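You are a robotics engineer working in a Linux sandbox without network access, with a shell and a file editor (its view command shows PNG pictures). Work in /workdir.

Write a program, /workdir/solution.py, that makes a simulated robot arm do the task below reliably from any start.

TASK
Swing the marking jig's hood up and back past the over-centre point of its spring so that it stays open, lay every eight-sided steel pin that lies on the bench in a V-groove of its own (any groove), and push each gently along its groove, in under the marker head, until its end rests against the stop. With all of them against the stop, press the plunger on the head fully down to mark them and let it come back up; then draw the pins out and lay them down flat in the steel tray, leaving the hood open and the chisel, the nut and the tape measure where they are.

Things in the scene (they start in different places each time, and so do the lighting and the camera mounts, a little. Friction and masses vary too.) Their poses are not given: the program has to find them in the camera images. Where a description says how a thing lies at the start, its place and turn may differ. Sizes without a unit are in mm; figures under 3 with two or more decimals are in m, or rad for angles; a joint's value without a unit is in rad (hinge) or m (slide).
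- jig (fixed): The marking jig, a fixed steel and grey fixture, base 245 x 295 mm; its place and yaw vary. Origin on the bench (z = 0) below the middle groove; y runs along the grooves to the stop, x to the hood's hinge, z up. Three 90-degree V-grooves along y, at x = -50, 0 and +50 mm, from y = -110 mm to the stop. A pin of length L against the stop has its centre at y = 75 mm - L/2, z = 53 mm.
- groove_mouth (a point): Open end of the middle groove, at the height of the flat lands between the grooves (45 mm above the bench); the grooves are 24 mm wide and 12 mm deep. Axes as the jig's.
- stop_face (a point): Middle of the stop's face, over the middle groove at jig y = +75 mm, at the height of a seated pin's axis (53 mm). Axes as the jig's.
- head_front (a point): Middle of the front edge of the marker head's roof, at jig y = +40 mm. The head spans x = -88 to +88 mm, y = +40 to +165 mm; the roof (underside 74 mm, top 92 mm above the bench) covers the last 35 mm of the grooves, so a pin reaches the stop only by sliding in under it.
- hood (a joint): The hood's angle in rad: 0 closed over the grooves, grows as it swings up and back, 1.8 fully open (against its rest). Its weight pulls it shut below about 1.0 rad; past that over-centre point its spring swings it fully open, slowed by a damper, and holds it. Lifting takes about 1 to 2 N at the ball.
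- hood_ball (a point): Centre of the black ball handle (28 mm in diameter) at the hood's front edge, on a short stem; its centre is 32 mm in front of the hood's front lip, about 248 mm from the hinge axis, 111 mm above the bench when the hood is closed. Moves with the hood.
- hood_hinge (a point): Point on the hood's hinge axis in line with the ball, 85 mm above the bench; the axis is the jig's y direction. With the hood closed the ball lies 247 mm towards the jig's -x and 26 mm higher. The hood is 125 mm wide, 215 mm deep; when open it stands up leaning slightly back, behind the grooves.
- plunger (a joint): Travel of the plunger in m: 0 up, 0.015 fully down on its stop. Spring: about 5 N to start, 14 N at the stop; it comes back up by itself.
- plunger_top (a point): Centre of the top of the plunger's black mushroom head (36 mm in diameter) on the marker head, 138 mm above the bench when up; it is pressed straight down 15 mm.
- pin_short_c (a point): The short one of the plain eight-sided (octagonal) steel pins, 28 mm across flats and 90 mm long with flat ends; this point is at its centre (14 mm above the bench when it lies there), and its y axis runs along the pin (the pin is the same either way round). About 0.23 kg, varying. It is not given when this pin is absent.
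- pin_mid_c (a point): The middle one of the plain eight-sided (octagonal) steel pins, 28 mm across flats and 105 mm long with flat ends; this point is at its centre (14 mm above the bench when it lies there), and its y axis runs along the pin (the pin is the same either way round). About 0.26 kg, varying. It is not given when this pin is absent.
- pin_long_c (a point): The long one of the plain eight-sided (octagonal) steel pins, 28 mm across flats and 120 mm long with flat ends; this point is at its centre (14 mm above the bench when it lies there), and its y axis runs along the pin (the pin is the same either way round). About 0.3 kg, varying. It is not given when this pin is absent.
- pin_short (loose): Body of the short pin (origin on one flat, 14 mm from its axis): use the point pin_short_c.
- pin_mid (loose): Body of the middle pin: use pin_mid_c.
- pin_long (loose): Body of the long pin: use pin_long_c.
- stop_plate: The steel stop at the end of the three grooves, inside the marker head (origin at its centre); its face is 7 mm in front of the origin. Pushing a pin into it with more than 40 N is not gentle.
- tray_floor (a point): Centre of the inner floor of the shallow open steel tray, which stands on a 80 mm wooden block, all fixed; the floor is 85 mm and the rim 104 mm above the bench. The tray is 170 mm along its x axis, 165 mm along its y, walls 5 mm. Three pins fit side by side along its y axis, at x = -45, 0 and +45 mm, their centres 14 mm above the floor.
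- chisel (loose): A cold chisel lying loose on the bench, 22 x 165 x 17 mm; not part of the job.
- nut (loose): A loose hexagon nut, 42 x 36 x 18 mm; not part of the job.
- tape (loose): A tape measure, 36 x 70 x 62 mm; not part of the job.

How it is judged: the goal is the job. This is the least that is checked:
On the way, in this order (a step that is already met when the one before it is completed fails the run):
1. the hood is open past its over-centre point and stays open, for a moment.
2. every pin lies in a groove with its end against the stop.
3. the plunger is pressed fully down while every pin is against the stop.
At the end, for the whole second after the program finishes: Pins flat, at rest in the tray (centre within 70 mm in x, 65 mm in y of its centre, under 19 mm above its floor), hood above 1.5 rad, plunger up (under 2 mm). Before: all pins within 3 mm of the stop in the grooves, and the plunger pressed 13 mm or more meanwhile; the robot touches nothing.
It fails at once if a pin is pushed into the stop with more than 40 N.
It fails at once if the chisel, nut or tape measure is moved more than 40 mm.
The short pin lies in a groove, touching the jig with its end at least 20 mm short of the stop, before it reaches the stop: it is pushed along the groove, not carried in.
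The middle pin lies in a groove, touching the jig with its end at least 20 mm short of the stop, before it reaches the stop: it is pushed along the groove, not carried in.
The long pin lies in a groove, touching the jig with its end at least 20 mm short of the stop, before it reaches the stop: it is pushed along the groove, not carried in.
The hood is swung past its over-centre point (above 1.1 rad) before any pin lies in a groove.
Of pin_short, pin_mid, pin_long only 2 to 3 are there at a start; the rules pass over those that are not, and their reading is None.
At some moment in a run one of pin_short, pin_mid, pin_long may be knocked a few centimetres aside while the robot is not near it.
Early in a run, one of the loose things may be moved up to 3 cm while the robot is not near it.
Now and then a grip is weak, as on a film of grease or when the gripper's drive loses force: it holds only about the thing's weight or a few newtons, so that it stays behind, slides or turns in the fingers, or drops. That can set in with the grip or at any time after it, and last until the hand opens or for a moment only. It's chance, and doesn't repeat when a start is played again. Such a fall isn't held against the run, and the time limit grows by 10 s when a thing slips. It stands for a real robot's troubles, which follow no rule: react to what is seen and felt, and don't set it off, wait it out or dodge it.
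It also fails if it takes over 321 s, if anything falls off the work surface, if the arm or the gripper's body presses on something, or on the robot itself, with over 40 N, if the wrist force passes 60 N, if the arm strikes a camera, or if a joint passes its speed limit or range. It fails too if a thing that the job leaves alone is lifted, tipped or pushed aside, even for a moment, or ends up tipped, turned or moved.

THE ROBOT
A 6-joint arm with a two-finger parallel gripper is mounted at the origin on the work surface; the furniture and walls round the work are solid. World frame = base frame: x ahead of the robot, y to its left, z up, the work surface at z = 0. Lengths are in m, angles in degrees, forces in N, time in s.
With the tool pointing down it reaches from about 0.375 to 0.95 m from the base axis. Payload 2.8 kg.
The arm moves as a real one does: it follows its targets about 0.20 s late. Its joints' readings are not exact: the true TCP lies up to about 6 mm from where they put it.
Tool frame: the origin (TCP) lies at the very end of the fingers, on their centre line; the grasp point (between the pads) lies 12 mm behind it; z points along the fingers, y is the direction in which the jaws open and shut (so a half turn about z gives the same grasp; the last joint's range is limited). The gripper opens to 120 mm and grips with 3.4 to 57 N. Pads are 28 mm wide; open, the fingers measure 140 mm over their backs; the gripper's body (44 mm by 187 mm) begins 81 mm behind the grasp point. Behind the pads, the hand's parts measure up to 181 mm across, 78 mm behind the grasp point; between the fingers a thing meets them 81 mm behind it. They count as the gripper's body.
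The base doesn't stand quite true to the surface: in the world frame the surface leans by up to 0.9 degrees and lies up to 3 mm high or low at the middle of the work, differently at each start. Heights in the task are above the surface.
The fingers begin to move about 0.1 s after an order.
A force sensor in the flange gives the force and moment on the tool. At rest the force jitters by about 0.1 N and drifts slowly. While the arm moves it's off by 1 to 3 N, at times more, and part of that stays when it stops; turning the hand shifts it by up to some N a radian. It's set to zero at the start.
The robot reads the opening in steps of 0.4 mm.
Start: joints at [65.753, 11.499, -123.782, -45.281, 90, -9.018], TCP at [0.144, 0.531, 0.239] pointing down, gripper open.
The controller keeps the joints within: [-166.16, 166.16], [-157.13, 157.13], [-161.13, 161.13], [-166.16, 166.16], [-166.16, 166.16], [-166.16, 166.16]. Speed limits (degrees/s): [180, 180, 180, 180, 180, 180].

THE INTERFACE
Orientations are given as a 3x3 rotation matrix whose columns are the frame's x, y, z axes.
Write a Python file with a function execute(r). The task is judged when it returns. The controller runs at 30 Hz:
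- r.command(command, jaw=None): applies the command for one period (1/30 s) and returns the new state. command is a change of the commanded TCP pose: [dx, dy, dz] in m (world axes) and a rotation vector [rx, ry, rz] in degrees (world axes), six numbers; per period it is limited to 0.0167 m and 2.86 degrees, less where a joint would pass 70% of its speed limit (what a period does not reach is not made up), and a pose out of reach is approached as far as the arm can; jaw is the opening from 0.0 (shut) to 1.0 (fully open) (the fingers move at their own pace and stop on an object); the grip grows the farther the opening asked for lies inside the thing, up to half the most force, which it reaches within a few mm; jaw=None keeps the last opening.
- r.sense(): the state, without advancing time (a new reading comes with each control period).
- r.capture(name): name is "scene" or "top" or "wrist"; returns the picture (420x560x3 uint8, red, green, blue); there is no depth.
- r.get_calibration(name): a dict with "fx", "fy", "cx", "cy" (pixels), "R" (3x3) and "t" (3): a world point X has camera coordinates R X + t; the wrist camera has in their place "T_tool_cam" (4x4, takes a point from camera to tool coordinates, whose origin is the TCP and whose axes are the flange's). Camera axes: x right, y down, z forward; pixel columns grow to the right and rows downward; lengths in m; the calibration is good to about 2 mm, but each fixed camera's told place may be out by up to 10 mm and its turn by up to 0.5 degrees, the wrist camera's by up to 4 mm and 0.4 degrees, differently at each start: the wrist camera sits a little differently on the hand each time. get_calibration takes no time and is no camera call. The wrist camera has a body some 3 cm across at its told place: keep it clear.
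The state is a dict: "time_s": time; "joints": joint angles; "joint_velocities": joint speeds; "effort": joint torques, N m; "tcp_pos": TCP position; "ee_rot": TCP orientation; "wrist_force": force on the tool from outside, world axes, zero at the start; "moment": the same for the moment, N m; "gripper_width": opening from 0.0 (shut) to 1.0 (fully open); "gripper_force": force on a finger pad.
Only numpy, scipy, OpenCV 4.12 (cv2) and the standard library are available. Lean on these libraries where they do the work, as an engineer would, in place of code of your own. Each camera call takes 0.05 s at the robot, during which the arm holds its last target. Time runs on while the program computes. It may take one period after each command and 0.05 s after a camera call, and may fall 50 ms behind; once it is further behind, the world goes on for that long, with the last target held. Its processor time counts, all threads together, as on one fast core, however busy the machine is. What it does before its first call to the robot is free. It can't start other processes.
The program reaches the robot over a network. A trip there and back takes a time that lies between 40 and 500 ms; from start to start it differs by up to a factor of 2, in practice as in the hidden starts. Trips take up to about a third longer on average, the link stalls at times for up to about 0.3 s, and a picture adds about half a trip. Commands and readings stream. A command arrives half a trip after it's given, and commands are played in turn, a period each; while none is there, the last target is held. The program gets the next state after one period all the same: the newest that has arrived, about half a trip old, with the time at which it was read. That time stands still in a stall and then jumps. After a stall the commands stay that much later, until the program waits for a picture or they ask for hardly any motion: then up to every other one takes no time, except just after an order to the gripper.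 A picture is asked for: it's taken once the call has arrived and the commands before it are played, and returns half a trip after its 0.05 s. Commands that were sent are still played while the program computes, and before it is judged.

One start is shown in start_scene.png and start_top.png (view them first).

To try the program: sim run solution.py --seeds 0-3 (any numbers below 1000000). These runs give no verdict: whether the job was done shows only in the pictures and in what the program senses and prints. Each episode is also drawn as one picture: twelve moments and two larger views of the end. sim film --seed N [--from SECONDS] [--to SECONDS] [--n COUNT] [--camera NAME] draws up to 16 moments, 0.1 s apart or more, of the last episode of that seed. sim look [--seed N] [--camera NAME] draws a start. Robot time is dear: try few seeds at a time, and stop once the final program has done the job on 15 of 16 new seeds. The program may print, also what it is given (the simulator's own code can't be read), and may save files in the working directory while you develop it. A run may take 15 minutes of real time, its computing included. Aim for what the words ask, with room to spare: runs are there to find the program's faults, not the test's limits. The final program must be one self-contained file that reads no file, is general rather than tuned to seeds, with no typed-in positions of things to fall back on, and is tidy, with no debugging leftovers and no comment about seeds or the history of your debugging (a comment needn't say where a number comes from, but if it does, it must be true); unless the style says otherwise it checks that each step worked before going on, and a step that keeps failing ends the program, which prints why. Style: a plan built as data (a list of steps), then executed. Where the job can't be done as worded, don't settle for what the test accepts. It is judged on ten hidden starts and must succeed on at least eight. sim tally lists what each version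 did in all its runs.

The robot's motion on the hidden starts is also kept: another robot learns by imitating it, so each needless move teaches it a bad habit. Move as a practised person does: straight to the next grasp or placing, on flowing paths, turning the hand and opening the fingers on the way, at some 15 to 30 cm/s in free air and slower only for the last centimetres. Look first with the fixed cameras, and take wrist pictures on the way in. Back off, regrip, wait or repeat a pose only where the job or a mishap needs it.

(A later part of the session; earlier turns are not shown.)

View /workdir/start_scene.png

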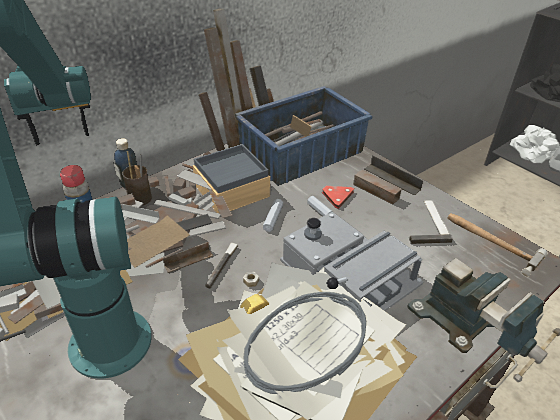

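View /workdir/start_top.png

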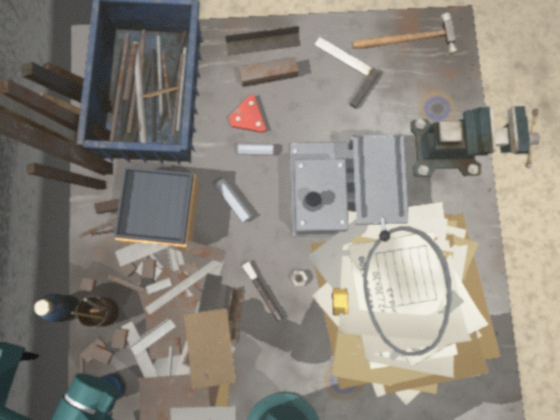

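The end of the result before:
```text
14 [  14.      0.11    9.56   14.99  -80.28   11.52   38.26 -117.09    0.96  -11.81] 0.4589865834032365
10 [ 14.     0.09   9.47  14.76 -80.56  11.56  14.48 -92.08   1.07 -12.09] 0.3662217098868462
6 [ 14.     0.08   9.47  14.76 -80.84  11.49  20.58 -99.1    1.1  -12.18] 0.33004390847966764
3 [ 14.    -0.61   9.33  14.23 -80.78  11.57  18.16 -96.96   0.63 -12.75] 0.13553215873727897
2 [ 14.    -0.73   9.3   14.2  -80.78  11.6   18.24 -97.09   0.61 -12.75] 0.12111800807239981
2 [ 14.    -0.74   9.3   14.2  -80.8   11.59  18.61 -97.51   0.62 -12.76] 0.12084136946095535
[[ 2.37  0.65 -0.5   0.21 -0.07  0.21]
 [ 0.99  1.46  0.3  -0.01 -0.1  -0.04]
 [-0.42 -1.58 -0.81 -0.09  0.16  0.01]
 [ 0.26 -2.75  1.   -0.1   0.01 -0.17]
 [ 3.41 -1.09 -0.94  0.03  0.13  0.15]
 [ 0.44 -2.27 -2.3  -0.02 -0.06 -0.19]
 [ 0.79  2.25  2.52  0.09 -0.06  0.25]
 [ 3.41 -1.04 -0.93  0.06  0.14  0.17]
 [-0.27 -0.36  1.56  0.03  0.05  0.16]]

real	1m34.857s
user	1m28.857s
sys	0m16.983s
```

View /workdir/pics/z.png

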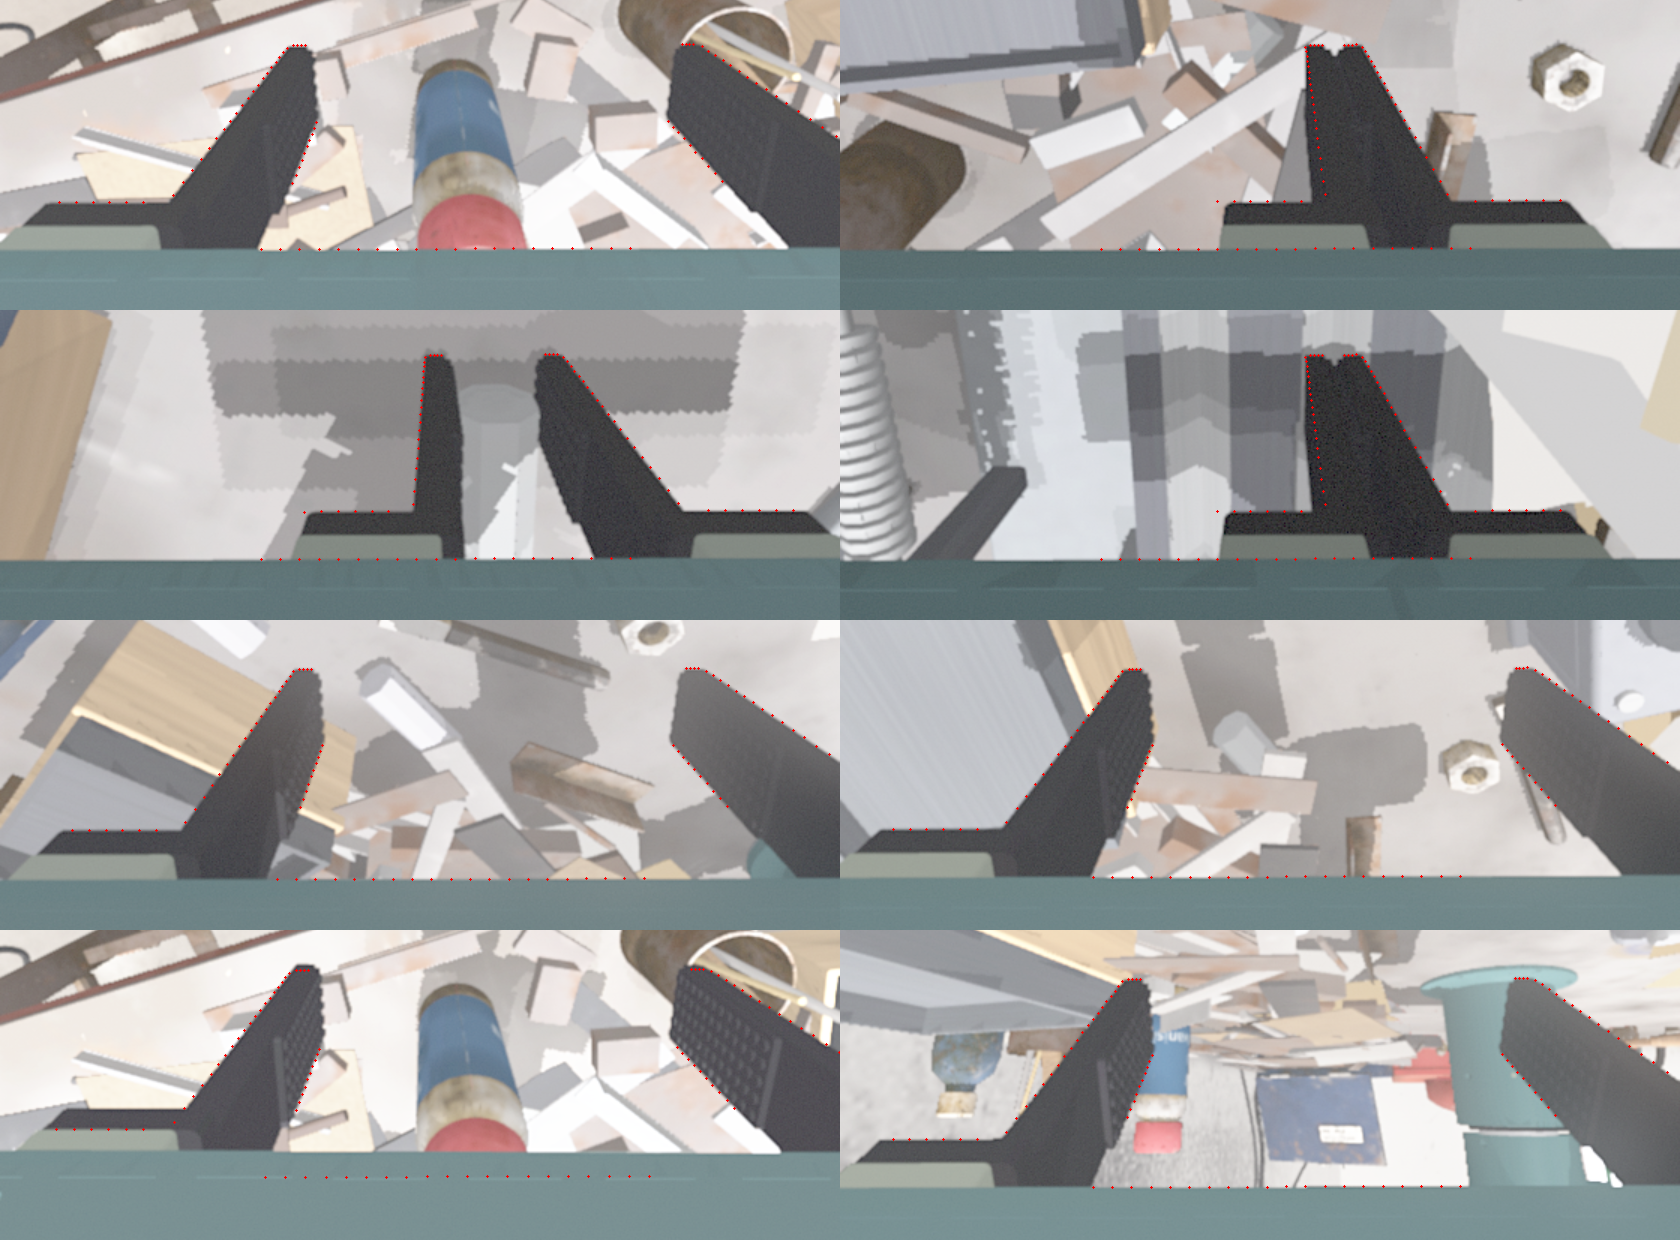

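```bash
cd /workdir/dev; cat > jig.py <<'E'
from core import *
from util import *
np.set_printoptions(precision=2,suppress=True,linewidth=200)
p1=pickle.load(open('../data/x1.pkl','rb'))[1]; p2=pickle.load(open('../data/x2.pkl','rb'))[1]
d=np.array([2.37,0.65,-0.5,0.21,-0.07,0.21])
def view(p):
    return View(p[1],p[2],pose(p[3]['tcp_pos'],p[3]['ee_rot'])@p[2]['T_tool_cam']@pose(d[:3]*MM,Rotation.from_rotvec(d[3:],degrees=True).as_matrix()))
def T(x): return pose(x[:3]*MM,Rotation.from_rotvec(x[3:],degrees=True).as_matrix())
def px(u,v): return np.array([(u%980+.5)/1.75-.5,(v%735+.5)/1.75-.5])
V={'a':view(p1[7]),'b':view(p1[8]),'c':view(p1[9]),'d':view(p1[10]),'e':view(p2[5]),'f':view(p2[13]),'g':view(p2[12]),'h':view(p2[0])}
F={'b++':dict(a=(294,197),e=(245,343),g=(1903,1220)),'b+-':dict(a=(479,212),c=(402,1261),d=(1423,1281),e=(390,343),f=(1376,565)),'b-+':dict(a=(297,448),b=(1078,297),e=(266,531)),'b--':dict(a=(461,460),b=(1307,314),e=(398,531)),
'ball':dict(a=(623,542),b=(1526,425),c=(805,1115),d=(1864,1200)),'pl':dict(a=(324,388),b=(1065,170),e=(277,490)),'basebolt++':dict(a=(317,95),c=(326,1332),d=(1344,1265),e=(264,241),f=(1307,637),g=(1868,1058)),'basebolt+-':dict(c=(302,911),d=(1268,889),f=(1243,185)),
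'base++':dict(a=(302,55),c=(294,1340),e=(250,210),f=(1275,648),g=(1873,1009)),'base+-':dict(c=(291,894),d=(1253,858),f=(1228,169)),'hood--':dict(a=(727,483),b=(1672,349),c=(741,966),d=(1835,1047)),'hood-+':dict(a=(521,470),b=(1388,332),c=(697,1218)),
'ribA-':dict(a=(706,463),b=(1641,317),c=(707,1002),d=(1786,1085)),'ribB-':dict(a=(551,453),b=(1428,300),c=(675,1188)),'block+-':dict(f=(1371,192),e=(622,322)),
'hinge-':dict(e=(640,236),f=(1192,198)),'hinge+':dict(e=(437,234),f=(1224,496)),'base-+':dict(h=(866,912),e=(268,545))}
P={}
for k,v in F.items():
    r=least_squares(lambda X:np.concatenate([V[i].project(X)-px(*u) for i,u in v.items()]),[.6,-.1,.05]); P[k]=r.x; print(k,np.abs(r.fun).max().round(1),end='; ')
known={'b++':(70,150,95),'b+-':(70,55,95),'b-+':(-70,150,95),'b--':(-70,55,95),'ball':(-110,-40,111),'pl':(-20,125,136),'block+-':(75,-110,45)}
r=least_squares(lambda x:np.concatenate([apply(T(x),np.array(v)*MM)-P[k] for k,v in known.items()])*1e3,[578,-166,0,0,0,-4]); J=T(r.x); print('\n',r.x)
for k in P: print(k,apply(np.linalg.inv(J),P[k])*1e3)
Ji=np.linalg.inv(J)
def bp(v,uv,ax,val,Ti=Ji):
    o=apply(Ti,v.eye); dd=Ti[:3,:3]@v.camera[:3,:3]@np.linalg.inv(v.K)@[*px(*uv),1]; return (o+dd*(val*MM-o[ax])/dd[ax])*1e3
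print('lip',[bp(V['e'],u,1,y) for u,y in (((385,69),22.5),((385,127),22.5),((814,72),-102.5),((814,132),-102.5))])
print('grooves',[bp(V['f'],u,2,45) for u in ((1371,192),(1400,192),(1450,192),(1505,192),(1555,192))])
ims=[]
for k in 'acef':
    v=V[k]; im=cv2.resize(v.image.astype('u1'),None,fx=1.75,fy=1.75,interpolation=cv2.INTER_CUBIC)
    S=[rectangle(-88,88,40,165,92),rectangle(-95,150,-120,175,10),rectangle(-78,137,-102.5,22.5,91),rectangle(-75,75,-110,40,45),circle(-20,125,136,18)]+[rectangle(x-12,x+12,-110,40,45) for x in(-50,0,50)]+[circle(x,y,95,5.5) for x in(-70,70) for y in (55,150)]
    for u in v.project(apply(J,sample(S)[0])): cv2.circle(im,tuple(((u+.5)*1.75).astype(int)),1,(255,0,0),-1)
    ims.append(im)
save('z',grid(ims,2))
# tray
ims=[]
for p in (p1[3],p1[6]): ims.append(cv2.resize(p[1],None,fx=1.75,fy=1.75,interpolation=cv2.INTER_CUBIC))
save('z2',grid(ims,2))
E
python3 jig.py
```

View /workdir/pics/z.png

View /workdir/pics/z2.png

```text
b++ 1.0; b+- 0.7; b-+ 0.6; b-- 0.5; ball 1.4; pl 1.8; basebolt++ 1.2; basebolt+- 0.6; base++ 1.3; base+- 1.5; hood-- 0.9; hood-+ 1.2; ribA- 1.2; ribB- 0.7; block+- 0.1; hinge- 1.3; hinge+ 1.0; base-+ 13.8; 
 [ 577.   -165.76   -3.35    1.03    0.01   -4.76]
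b++ [ 70.1  149.27  95.98]
b+- [69.54 55.05 95.16]
b-+ [-70.31 149.87  95.5 ]
b-- [-70.71  55.32  95.16]
ball [-108.27  -40.51  110.86]
pl [-19.27 125.26 134.03]
basebolt++ [129.38 158.6   16.73]
basebolt+- [ 145.35 -112.49   14.06]
base++ [151.96 170.48  10.9 ]
base+- [ 154.37 -121.39    4.37]
hood-- [ -74.36 -102.32   94.66]
hood-+ [-75.62  20.69  94.7 ]
ribA- [-61.3  -86.    97.56]
ribB- [-60.52   4.31  98.96]
block+- [  73.92 -109.27   45.31]
hinge- [ 138.51 -105.87   87.8 ]
hinge+ [138.65  24.19  88.49]
base-+ [-97.44 183.3   33.92]
lip [array([198.88,  22.5 , 284.38]), array([182.39,  22.5 , 288.8 ]), array([ 198.2 , -102.5 ,  290.69]), array([ 181.45, -102.5 ,  295.54])]
grooves [array([  73.95, -109.23,   45.  ]), array([  60.41, -109.33,   45.  ]), array([  37.07, -109.5 ,   45.  ]), array([  11.41, -109.68,   45.  ]), array([ -11.91, -109.85,   45.  ])]
```

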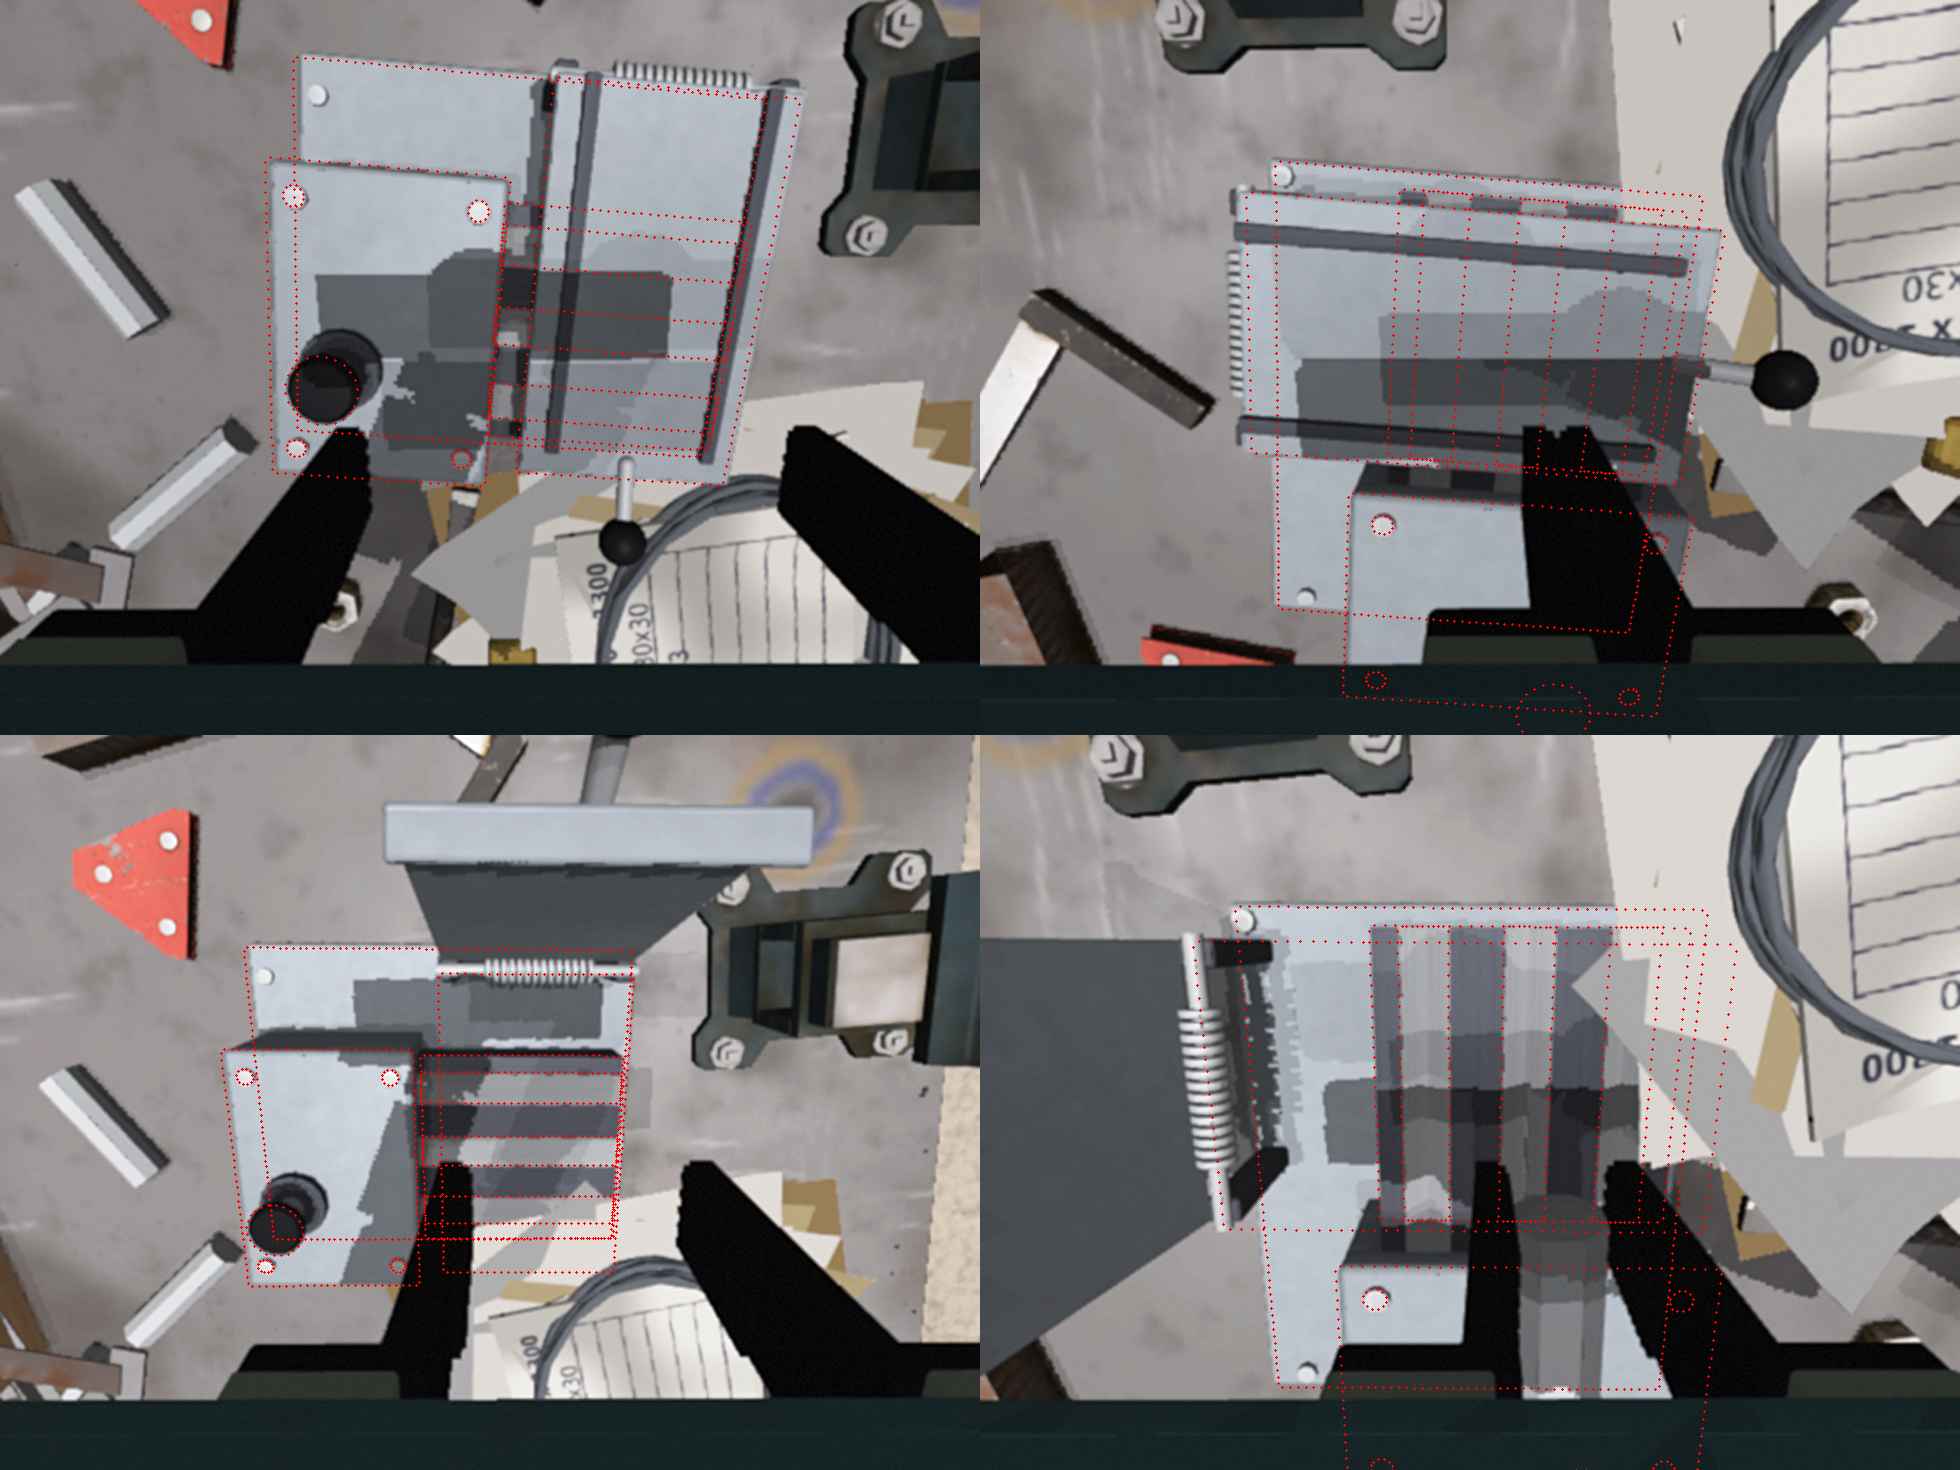

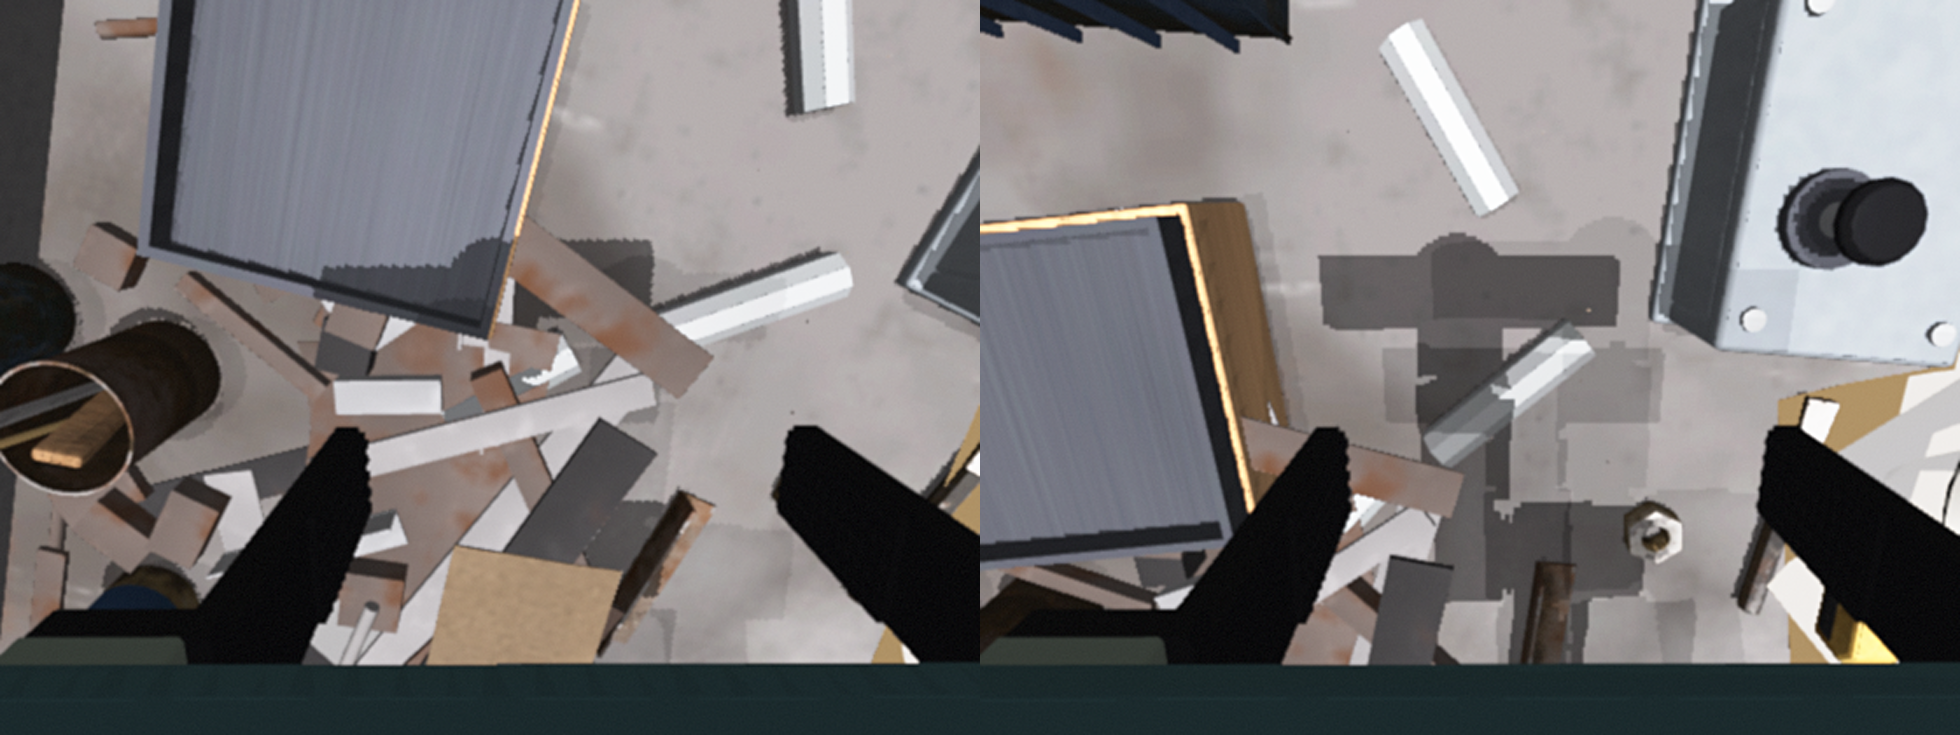

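```bash
cd /workdir/dev; python3 - <<'E'
from util import *
import glob
p1=pickle.load(open('../data/x1.pkl','rb'))[1]; p2=pickle.load(open('../data/x2.pkl','rb'))[1]
ims=[ortho(p[1],p[2],.28,.5,.1,.32,.026,.0005) for p in (p1[0],p1[1],p1[3],p1[4],p1[5],p2[0],p2[1],p1[6])]
d=load(19); ims+=[ortho(d[n],d['c'+n],.28,.5,.1,.32,.026,.0005) for n in('top','scene')]
d=load(6); ims+=[ortho(d[n],d['c'+n],.28,.5,.1,.32,.026,.0005) for n in('top','scene')]
save('z',grid(ims,4))
ims=[]
for i in range(24):
    d=load(i)
    for n in ('top','scene'):
        im=ortho(d[n],d['c'+n],.28,.5,.1,.32,.026,.0009); cv2.putText(im,str(i),(5,25),0,.8,(255,0,0),2); ims.append(im)
save('z2',grid(ims,8))
E
```

View /workdir/pics/z.png

View /workdir/pics/z2.png

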